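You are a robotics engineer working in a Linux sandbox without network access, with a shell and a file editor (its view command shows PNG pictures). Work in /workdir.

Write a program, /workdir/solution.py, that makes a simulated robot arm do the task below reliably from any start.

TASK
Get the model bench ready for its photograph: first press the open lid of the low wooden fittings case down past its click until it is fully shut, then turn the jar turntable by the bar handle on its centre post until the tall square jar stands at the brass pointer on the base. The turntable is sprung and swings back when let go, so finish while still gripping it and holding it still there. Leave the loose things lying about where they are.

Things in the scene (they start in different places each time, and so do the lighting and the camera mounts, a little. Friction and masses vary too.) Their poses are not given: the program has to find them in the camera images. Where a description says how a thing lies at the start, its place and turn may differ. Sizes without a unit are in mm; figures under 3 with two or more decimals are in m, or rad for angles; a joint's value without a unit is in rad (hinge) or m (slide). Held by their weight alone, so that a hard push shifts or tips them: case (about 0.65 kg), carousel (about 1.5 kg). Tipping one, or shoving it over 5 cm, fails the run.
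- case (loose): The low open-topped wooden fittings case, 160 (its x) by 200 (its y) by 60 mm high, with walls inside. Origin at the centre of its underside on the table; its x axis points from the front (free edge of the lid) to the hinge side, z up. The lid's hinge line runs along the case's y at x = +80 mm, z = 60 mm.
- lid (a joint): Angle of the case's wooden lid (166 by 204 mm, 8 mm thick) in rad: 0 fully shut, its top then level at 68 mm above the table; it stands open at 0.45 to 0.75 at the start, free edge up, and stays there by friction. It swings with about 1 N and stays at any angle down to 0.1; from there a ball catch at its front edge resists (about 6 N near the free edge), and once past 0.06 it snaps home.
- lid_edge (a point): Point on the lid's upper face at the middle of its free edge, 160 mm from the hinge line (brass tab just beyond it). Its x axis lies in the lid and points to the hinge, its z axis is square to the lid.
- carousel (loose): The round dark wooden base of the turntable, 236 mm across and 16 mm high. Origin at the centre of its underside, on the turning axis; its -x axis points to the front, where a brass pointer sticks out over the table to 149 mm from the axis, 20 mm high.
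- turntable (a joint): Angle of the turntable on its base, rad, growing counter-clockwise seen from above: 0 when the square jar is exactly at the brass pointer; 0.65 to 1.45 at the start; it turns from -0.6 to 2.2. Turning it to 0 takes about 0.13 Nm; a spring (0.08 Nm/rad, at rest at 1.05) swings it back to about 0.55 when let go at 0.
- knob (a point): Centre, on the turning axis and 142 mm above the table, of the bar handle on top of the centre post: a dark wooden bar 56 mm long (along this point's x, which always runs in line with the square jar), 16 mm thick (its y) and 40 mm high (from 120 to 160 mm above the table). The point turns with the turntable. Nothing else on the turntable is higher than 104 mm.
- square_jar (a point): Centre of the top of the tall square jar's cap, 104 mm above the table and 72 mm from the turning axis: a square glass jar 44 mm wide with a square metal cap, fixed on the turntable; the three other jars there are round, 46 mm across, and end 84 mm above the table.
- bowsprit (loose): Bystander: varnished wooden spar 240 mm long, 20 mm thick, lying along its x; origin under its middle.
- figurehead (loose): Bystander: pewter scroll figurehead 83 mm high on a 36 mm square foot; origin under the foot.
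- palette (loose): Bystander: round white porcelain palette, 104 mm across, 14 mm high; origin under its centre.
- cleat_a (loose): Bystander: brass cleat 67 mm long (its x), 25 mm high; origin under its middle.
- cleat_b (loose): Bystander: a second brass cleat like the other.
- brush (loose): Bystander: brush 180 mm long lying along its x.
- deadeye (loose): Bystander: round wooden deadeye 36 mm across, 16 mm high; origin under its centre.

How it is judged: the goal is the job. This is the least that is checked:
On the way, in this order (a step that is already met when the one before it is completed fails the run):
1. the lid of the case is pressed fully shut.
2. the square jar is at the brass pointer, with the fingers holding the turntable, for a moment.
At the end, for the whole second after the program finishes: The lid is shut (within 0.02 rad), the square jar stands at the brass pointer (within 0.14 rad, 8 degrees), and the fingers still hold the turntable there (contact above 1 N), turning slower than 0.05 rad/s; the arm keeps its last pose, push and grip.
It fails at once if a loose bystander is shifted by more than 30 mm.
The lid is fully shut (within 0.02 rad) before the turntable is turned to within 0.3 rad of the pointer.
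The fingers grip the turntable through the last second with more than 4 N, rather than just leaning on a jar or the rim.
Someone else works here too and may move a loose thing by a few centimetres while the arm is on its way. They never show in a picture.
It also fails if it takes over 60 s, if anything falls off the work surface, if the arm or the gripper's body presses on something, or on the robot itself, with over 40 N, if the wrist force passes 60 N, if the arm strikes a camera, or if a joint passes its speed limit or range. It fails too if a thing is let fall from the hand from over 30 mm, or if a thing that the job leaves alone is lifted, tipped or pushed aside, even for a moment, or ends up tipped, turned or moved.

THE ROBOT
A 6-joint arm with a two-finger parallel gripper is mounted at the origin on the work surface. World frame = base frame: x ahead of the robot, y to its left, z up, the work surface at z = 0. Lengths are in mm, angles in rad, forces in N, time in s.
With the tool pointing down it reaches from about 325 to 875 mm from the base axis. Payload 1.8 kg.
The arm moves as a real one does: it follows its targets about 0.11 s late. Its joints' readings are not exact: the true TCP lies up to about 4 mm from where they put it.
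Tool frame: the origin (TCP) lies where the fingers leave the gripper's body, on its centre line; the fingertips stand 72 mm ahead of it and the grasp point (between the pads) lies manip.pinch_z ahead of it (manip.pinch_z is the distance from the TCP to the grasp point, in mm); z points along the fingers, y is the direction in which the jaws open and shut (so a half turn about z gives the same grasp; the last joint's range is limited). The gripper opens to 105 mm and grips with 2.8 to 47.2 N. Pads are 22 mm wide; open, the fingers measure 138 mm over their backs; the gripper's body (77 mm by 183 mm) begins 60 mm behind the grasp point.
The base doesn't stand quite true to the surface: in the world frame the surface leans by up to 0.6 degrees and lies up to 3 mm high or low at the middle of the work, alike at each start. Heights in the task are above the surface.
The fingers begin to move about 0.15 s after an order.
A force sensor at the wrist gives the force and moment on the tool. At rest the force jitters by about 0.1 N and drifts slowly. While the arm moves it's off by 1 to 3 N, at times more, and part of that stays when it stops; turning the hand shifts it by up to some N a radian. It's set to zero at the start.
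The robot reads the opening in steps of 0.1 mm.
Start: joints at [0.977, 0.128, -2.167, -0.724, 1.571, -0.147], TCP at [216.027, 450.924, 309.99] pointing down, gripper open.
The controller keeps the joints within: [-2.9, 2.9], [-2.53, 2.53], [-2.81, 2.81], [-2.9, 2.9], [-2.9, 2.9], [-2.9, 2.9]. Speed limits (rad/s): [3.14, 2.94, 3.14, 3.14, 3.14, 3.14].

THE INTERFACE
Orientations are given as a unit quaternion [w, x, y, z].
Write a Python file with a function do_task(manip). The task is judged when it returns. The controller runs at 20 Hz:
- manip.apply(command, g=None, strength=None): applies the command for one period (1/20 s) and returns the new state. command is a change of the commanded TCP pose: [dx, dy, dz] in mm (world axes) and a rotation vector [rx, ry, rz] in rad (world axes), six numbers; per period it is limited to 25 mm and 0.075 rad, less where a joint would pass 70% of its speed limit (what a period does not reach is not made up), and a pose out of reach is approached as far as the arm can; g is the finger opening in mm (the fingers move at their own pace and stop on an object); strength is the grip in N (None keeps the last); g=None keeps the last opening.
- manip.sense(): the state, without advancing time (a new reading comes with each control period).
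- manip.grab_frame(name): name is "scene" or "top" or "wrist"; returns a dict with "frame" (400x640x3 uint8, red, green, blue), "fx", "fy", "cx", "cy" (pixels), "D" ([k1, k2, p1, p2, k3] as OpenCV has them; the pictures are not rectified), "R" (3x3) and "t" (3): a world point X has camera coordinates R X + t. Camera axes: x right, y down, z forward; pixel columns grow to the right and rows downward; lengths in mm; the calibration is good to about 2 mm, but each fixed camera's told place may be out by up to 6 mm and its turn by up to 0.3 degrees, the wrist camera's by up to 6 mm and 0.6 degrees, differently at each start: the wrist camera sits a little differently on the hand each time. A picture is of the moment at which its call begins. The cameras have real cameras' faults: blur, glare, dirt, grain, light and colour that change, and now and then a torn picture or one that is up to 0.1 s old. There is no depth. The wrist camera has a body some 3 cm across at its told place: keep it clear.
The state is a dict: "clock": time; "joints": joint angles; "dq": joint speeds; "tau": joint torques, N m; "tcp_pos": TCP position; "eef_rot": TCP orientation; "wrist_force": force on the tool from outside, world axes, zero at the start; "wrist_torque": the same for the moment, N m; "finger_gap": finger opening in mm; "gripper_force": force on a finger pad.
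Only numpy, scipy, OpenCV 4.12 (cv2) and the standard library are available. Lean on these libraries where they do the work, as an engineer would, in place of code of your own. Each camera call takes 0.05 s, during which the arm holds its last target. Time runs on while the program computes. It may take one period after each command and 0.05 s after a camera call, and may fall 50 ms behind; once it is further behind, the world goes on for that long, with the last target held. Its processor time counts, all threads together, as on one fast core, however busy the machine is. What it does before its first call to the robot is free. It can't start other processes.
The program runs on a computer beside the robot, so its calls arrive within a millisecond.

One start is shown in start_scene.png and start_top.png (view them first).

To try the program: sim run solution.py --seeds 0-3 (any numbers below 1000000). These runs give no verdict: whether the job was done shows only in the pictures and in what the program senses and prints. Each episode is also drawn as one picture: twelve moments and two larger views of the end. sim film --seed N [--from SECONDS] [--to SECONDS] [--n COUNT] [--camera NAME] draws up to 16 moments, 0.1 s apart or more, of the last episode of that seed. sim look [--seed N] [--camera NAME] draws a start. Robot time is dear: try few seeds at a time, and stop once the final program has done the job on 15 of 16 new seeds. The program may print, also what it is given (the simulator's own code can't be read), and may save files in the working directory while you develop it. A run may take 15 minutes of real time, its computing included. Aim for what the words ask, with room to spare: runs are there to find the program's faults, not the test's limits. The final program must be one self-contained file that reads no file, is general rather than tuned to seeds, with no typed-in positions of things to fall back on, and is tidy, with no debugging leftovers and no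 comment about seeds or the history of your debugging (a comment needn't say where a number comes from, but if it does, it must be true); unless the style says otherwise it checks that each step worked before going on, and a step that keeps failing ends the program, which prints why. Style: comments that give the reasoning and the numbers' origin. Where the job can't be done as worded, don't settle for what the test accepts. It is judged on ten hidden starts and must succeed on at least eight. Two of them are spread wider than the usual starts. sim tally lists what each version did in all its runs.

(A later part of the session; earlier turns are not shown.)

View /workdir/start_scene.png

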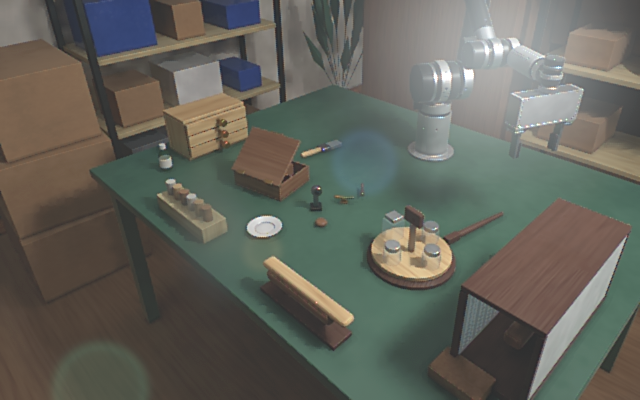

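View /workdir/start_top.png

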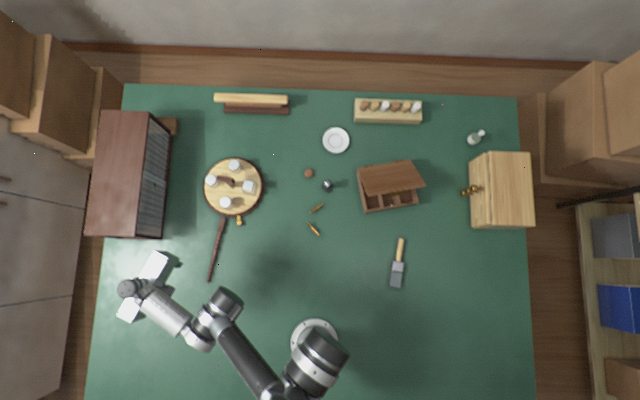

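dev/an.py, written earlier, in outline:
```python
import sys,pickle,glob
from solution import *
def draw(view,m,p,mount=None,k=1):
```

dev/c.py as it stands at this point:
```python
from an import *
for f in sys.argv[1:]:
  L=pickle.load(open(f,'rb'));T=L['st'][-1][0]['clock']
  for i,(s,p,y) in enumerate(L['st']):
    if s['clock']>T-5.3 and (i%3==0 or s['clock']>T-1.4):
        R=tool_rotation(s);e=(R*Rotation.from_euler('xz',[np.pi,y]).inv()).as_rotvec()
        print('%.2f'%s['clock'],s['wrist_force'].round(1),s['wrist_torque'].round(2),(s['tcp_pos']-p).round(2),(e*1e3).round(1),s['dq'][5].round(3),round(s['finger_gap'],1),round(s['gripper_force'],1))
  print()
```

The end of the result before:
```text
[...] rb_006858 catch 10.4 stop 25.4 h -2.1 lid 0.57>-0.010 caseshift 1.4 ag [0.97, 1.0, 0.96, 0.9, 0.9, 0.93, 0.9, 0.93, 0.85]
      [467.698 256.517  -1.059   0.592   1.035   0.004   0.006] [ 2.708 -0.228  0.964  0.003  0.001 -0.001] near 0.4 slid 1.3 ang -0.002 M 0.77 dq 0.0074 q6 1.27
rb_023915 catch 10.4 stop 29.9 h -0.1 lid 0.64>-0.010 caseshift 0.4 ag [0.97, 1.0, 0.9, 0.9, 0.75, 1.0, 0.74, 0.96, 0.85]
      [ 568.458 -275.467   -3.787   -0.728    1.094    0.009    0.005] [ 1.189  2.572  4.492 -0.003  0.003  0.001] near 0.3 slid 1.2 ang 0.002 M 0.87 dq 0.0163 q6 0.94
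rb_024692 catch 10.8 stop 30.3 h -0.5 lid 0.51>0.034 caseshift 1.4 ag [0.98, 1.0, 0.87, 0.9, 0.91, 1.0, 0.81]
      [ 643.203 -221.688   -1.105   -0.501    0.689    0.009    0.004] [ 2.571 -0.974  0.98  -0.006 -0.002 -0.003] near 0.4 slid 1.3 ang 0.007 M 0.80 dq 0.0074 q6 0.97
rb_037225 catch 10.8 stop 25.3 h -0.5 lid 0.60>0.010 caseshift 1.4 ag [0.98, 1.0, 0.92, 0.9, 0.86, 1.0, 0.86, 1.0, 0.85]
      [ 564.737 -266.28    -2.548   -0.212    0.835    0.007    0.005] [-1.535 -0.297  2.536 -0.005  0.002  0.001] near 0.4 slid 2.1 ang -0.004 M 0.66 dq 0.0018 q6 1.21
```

```bash
cd /workdir; cat > dev/c.py <<'E'
from an import *
for f in sys.argv[1:]:
  L=pickle.load(open(f,'rb'));print(f)
  for i,(s,p,y) in enumerate(L['st'][-24:]):
        R=tool_rotation(s);e=(R*Rotation.from_euler('xz',[np.pi,y]).inv()).as_rotvec()
        print('%.2f'%s['clock'],s['wrist_torque'].round(2),(s['tcp_pos']-p).round(2),(e*1e3).round(1),s['dq'].round(3))
E
python3 dev/c.py data/rb_004713.pkl data/rb_001108.pkl data/rb_023915.pkl; python3 dev/an.py data/rb_004713.pkl >/dev/null; cp dev/o.png dev/o2.png;python3 dev/an.py data/rb_001360.pkl >/dev/null
```

View /workdir/dev/o.png

View /workdir/dev/o2.png

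```text
data/rb_004713.pkl
27.43 [0.12 0.53 0.06] [-0.29  0.24  0.25] [-0.5 -1.   0.6] [ 0.   -0.   -0.   -0.    0.    0.01]
27.48 [0.12 0.51 0.06] [-0.29  0.24  0.25] [-0.5 -1.   0.2] [-0.    -0.001 -0.    -0.    -0.001  0.004]
27.52 [0.24 0.57 0.07] [-0.28  0.23  0.25] [-0.6 -1.1  0.1] [ 0.002 -0.    -0.    -0.001 -0.016  0.004]
27.57 [0.18 0.56 0.04] [-0.25  0.18  0.25] [-0.9 -1.3 -0.1] [-0.    -0.001  0.     0.     0.001  0.   ]
27.77 [0.18 0.58 0.04] [-0.25  0.18  0.25] [-0.9 -1.3 -0.1] [ 0.    -0.     0.     0.001  0.     0.   ]
27.82 [0.19 0.57 0.04] [-0.25  0.18  0.25] [-0.9 -1.2 -0.1] [ 0.    -0.001 -0.    -0.001 -0.    -0.   ]
27.88 [0.17 0.6  0.03] [-0.25  0.18  0.25] [-0.9 -1.2 -0.1] [-0. -0.  0.  0.  0. -0.]
27.93 [0.17 0.58 0.05] [-0.25  0.18  0.25] [-0.9 -1.2 -0.1] [-0. -0. -0.  0.  0.  0.]
27.98 [0.27 0.6  0.02] [-0.23  0.14  0.25] [-1.2 -1.4 -0.1] [-0.001  0.    -0.     0.    -0.009  0.001]
28.02 [0.27 0.61 0.01] [-0.22  0.12  0.25] [-1.3 -1.5 -0.1] [-0.     0.     0.    -0.    -0.001 -0.   ]
28.07 [0.26 0.61 0.01] [-0.22  0.12  0.25] [-1.3 -1.5 -0.1] [ 0.001 -0.001  0.    -0.001 -0.    -0.   ]
28.12 [0.26 0.61 0.  ] [-0.22  0.12  0.25] [-1.3 -1.5 -0.1] [ 0.001 -0.    -0.001 -0.001  0.     0.   ]
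28.18 [0.34 0.49 0.01] [-0.22  0.12  0.25] [-1.4 -1.4 -0.1] [-0.    -0.003  0.006  0.017  0.001  0.001]
28.23 [0.45 0.28 0.  ] [-0.22  0.12  0.24] [-1.5 -1.3 -0.1] [-0.001  0.     0.     0.     0.     0.   ]
28.27 [0.44 0.3  0.01] [-0.22  0.12  0.24] [-1.5 -1.3 -0.1] [ 0.001  0.     0.    -0.    -0.001  0.   ]
28.32 [ 0.14  0.81 -0.02] [-0.18  0.14  0.24] [-1.6 -1.1 -0.1] [ 0.    -0.003  0.011  0.03   0.     0.001]
28.38 [-0.06  1.11 -0.  ] [-0.15  0.16  0.23] [-1.8 -0.7 -0.1] [ 0.     0.     0.004  0.009 -0.    -0.   ]
28.43 [-0.1   1.19 -0.01] [-0.14  0.17  0.23] [-1.9 -0.6 -0.1] [-0.001  0.001 -0.    -0.001 -0.     0.   ]
28.48 [-0.11  1.18 -0.01] [-0.14  0.17  0.23] [-1.9 -0.6 -0.1] [-0.     0.    -0.    -0.     0.001 -0.   ]
28.52 [-0.1   1.16 -0.01] [-0.14  0.17  0.23] [-1.9 -0.6 -0.1] [ 0.    -0.    -0.    -0.    -0.001 -0.001]
28.57 [-0.11  1.19 -0.03] [-0.14  0.17  0.23] [-1.9 -0.6 -0.1] [ 0.    -0.001 -0.    -0.    -0.     0.   ]
28.62 [-0.09  1.18 -0.  ] [-0.14  0.17  0.23] [-1.9 -0.6 -0.1] [ 0.    -0.     0.    -0.002  0.     0.   ]
28.68 [-0.11  1.17 -0.  ] [-0.14  0.17  0.23] [-1.9 -0.6 -0.1] [ 0.  0.  0. -0.  0. -0.]
28.73 [-0.09  1.18  0.  ] [-0.14  0.17  0.23] [-1.9 -0.6 -0.1] [-0.    -0.     0.001  0.    -0.    -0.   ]
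data/rb_001108.pkl
27.10 [0.14 0.28 0.12] [-0.13  0.23  0.17] [ 0.8 -0.2  0.3] [-0.001 -0.     0.001 -0.001 -0.001  0.013]
27.15 [0.14 0.28 0.13] [-0.13  0.24  0.17] [ 0.8 -0.2 -0.1] [ 0.001  0.    -0.     0.    -0.     0.006]
27.20 [0.15 0.29 0.11] [-0.13  0.23  0.17] [ 0.8 -0.2 -0.3] [ 0.001 -0.     0.001  0.    -0.     0.003]
27.25 [0.15 0.27 0.11] [-0.13  0.23  0.17] [ 0.8 -0.2 -0.4] [ 0.     0.    -0.     0.    -0.     0.001]
27.45 [-0.03  0.41  0.04] [-0.1  -0.12  0.2 ] [-1.2 -1.  -0.9] [ 0.    -0.001  0.     0.001 -0.003  0.   ]
27.50 [-0.04  0.43  0.05] [-0.1  -0.12  0.2 ] [-1.2 -1.  -0.9] [ 0.     0.     0.     0.001  0.    -0.   ]
27.55 [-0.04  0.42  0.04] [-0.1  -0.12  0.2 ] [-1.2 -1.  -0.9] [ 0.001 -0.    -0.     0.001 -0.    -0.001]
27.60 [-0.03  0.43  0.05] [-0.1  -0.12  0.2 ] [-1.2 -1.  -0.9] [-0. -0. -0.  0.  0. -0.]
27.65 [-0.03  0.42  0.04] [-0.1  -0.12  0.2 ] [-1.2 -1.  -0.9] [ 0.    -0.    -0.     0.001 -0.    -0.   ]
27.70 [-0.04  0.42  0.03] [-0.1  -0.12  0.2 ] [-1.2 -1.  -0.9] [ 0.001  0.     0.    -0.     0.    -0.001]
27.75 [-0.04  0.42  0.04] [-0.1  -0.12  0.2 ] [-1.2 -1.  -0.9] [-0.001  0.     0.    -0.     0.     0.   ]
27.80 [-0.03  0.43  0.05] [-0.1  -0.12  0.2 ] [-1.2 -1.  -0.9] [-0.     0.001 -0.    -0.     0.    -0.001]
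27.85 [-0.05  0.42  0.04] [-0.1  -0.12  0.2 ] [-1.2 -1.  -0.9] [-0. -0. -0.  0. -0. -0.]
27.90 [-0.02  0.43  0.03] [-0.1  -0.12  0.2 ] [-1.2 -1.  -0.9] [ 0.    -0.    -0.     0.001  0.001  0.   ]
27.95 [-0.03  0.41  0.05] [-0.1  -0.12  0.2 ] [-1.2 -1.  -0.9] [ 0.    -0.    -0.     0.    -0.     0.001]
28.00 [-0.03  0.37  0.04] [-0.1  -0.12  0.2 ] [-1.2 -1.  -0.9] [-0.    -0.002 -0.001  0.002  0.     0.   ]
28.05 [-0.06  0.21  0.05] [-0.15 -0.17  0.25] [-1.4 -0.7 -0.9] [-0.    -0.009  0.001  0.022 -0.001  0.   ]
28.10 [-0.05  0.29  0.04] [-0.22 -0.27  0.29] [-2.  -0.6 -0.9] [ 0.    -0.006 -0.     0.015 -0.005  0.001]
28.15 [-0.1   0.29  0.05] [-0.26 -0.31  0.32] [-2.2 -0.4 -0.9] [ 0.    -0.003  0.     0.005  0.001 -0.001]
28.20 [-0.05  0.28  0.04] [-0.27 -0.31  0.34] [-2.2 -0.4 -0.9] [ 0.    -0.001  0.001 -0.    -0.001  0.   ]
28.25 [-0.06  0.3   0.06] [-0.27 -0.31  0.33] [-2.2 -0.4 -0.9] [ 0.001 -0.    -0.    -0.001  0.001 -0.   ]
28.30 [-0.06  0.29  0.07] [-0.26 -0.31  0.33] [-2.2 -0.4 -0.9] [-0.    -0.     0.001 -0.001 -0.001 -0.   ]
28.35 [-0.04  0.29  0.05] [-0.27 -0.31  0.34] [-2.2 -0.4 -0.9] [-0.  0. -0.  0.  0. -0.]
28.40 [-0.08  0.29  0.06] [-0.26 -0.31  0.33] [-2.2 -0.4 -0.9] [-0.001  0.     0.001 -0.    -0.    -0.   ]
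data/rb_023915.pkl
31.85 [-0.43  0.61  0.11] [0.18 0.47 0.79] [-2.6 -0.9  0.9] [ 0.001 -0.    -0.     0.     0.     0.011]
31.90 [-0.44  0.62  0.12] [0.18 0.48 0.79] [-2.6 -0.9  0.5] [ 0.    -0.001 -0.    -0.001 -0.001  0.005]
31.95 [-0.43  0.64  0.11] [0.18 0.48 0.79] [-2.6 -0.9  0.4] [ 0.     0.     0.    -0.    -0.     0.002]
32.00 [-0.43  0.63  0.12] [0.18 0.48 0.8 ] [-2.6 -0.9  0.3] [0.    0.    0.001 0.    0.    0.001]
32.20 [-0.41  0.63  0.11] [0.18 0.48 0.8 ] [-2.6 -0.9  0.3] [-0.     0.    -0.001 -0.001 -0.    -0.001]
32.25 [-0.42  0.63  0.11] [0.18 0.48 0.79] [-2.6 -0.9  0.3] [-0.     0.001  0.001 -0.001 -0.    -0.   ]
32.30 [-0.44  0.62  0.1 ] [0.18 0.48 0.8 ] [-2.6 -0.9  0.3] [-0.    -0.001  0.001  0.001 -0.     0.   ]
32.35 [-0.43  0.61  0.11] [0.18 0.48 0.79] [-2.6 -0.9  0.3] [0.    0.    0.001 0.001 0.    0.   ]
32.40 [-0.43  0.63  0.11] [0.18 0.48 0.79] [-2.6 -0.9  0.3] [ 0.    -0.     0.001  0.001  0.001 -0.   ]
32.45 [-0.43  0.63  0.12] [0.18 0.48 0.8 ] [-2.6 -0.9  0.3] [-0.    -0.001 -0.    -0.     0.     0.   ]
32.50 [-0.43  0.62  0.11] [0.18 0.48 0.79] [-2.6 -0.9  0.3] [ 0.     0.    -0.001 -0.001  0.     0.   ]
32.55 [-0.45  0.62  0.11] [0.18 0.48 0.79] [-2.6 -0.9  0.3] [ 0.001 -0.     0.    -0.    -0.    -0.   ]
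32.60 [-0.43  0.62  0.11] [0.18 0.48 0.79] [-2.6 -0.9  0.3] [-0.     0.    -0.     0.    -0.001  0.001]
32.65 [-0.45  0.62  0.1 ] [0.18 0.48 0.79] [-2.6 -0.9  0.3] [-0.     0.    -0.001  0.001 -0.     0.   ]
32.70 [-0.43  0.61  0.1 ] [0.18 0.48 0.79] [-2.6 -0.9  0.3] [ 0.    -0.001  0.     0.     0.001  0.   ]
32.75 [-0.43  0.63  0.1 ] [0.18 0.48 0.79] [-2.6 -0.9  0.3] [ 0.  0.  0. -0. -0. -0.]
32.80 [-0.42  0.64  0.09] [0.18 0.48 0.8 ] [-2.6 -0.9  0.3] [ 0.001  0.    -0.     0.    -0.     0.   ]
32.85 [-0.43  0.62  0.09] [0.18 0.48 0.79] [-2.6 -0.9  0.3] [-0.     0.001 -0.     0.001  0.    -0.   ]
32.90 [-0.43  0.61  0.12] [0.18 0.48 0.8 ] [-2.6 -0.9  0.3] [-0.     0.001 -0.    -0.001  0.     0.   ]
32.95 [-0.44  0.63  0.12] [0.18 0.48 0.79] [-2.6 -0.9  0.3] [-0.  0.  0.  0.  0.  0.]
33.00 [-0.44  0.64  0.11] [0.18 0.48 0.79] [-2.6 -0.9  0.3] [-0.  0. -0. -0. -0. -0.]
33.05 [-0.42  0.62  0.11] [0.18 0.48 0.79] [-2.6 -0.9  0.3] [ 0.    -0.     0.    -0.    -0.    -0.001]
33.10 [-0.46  0.73  0.09] [0.19 0.5  0.79] [-2.4 -1.   0.3] [-0.001 -0.001 -0.001  0.     0.016  0.001]
33.15 [-0.38  0.78  0.07] [0.23 0.57 0.79] [-2.  -1.2  0.3] [-0.     0.001 -0.     0.     0.001 -0.   ]
```

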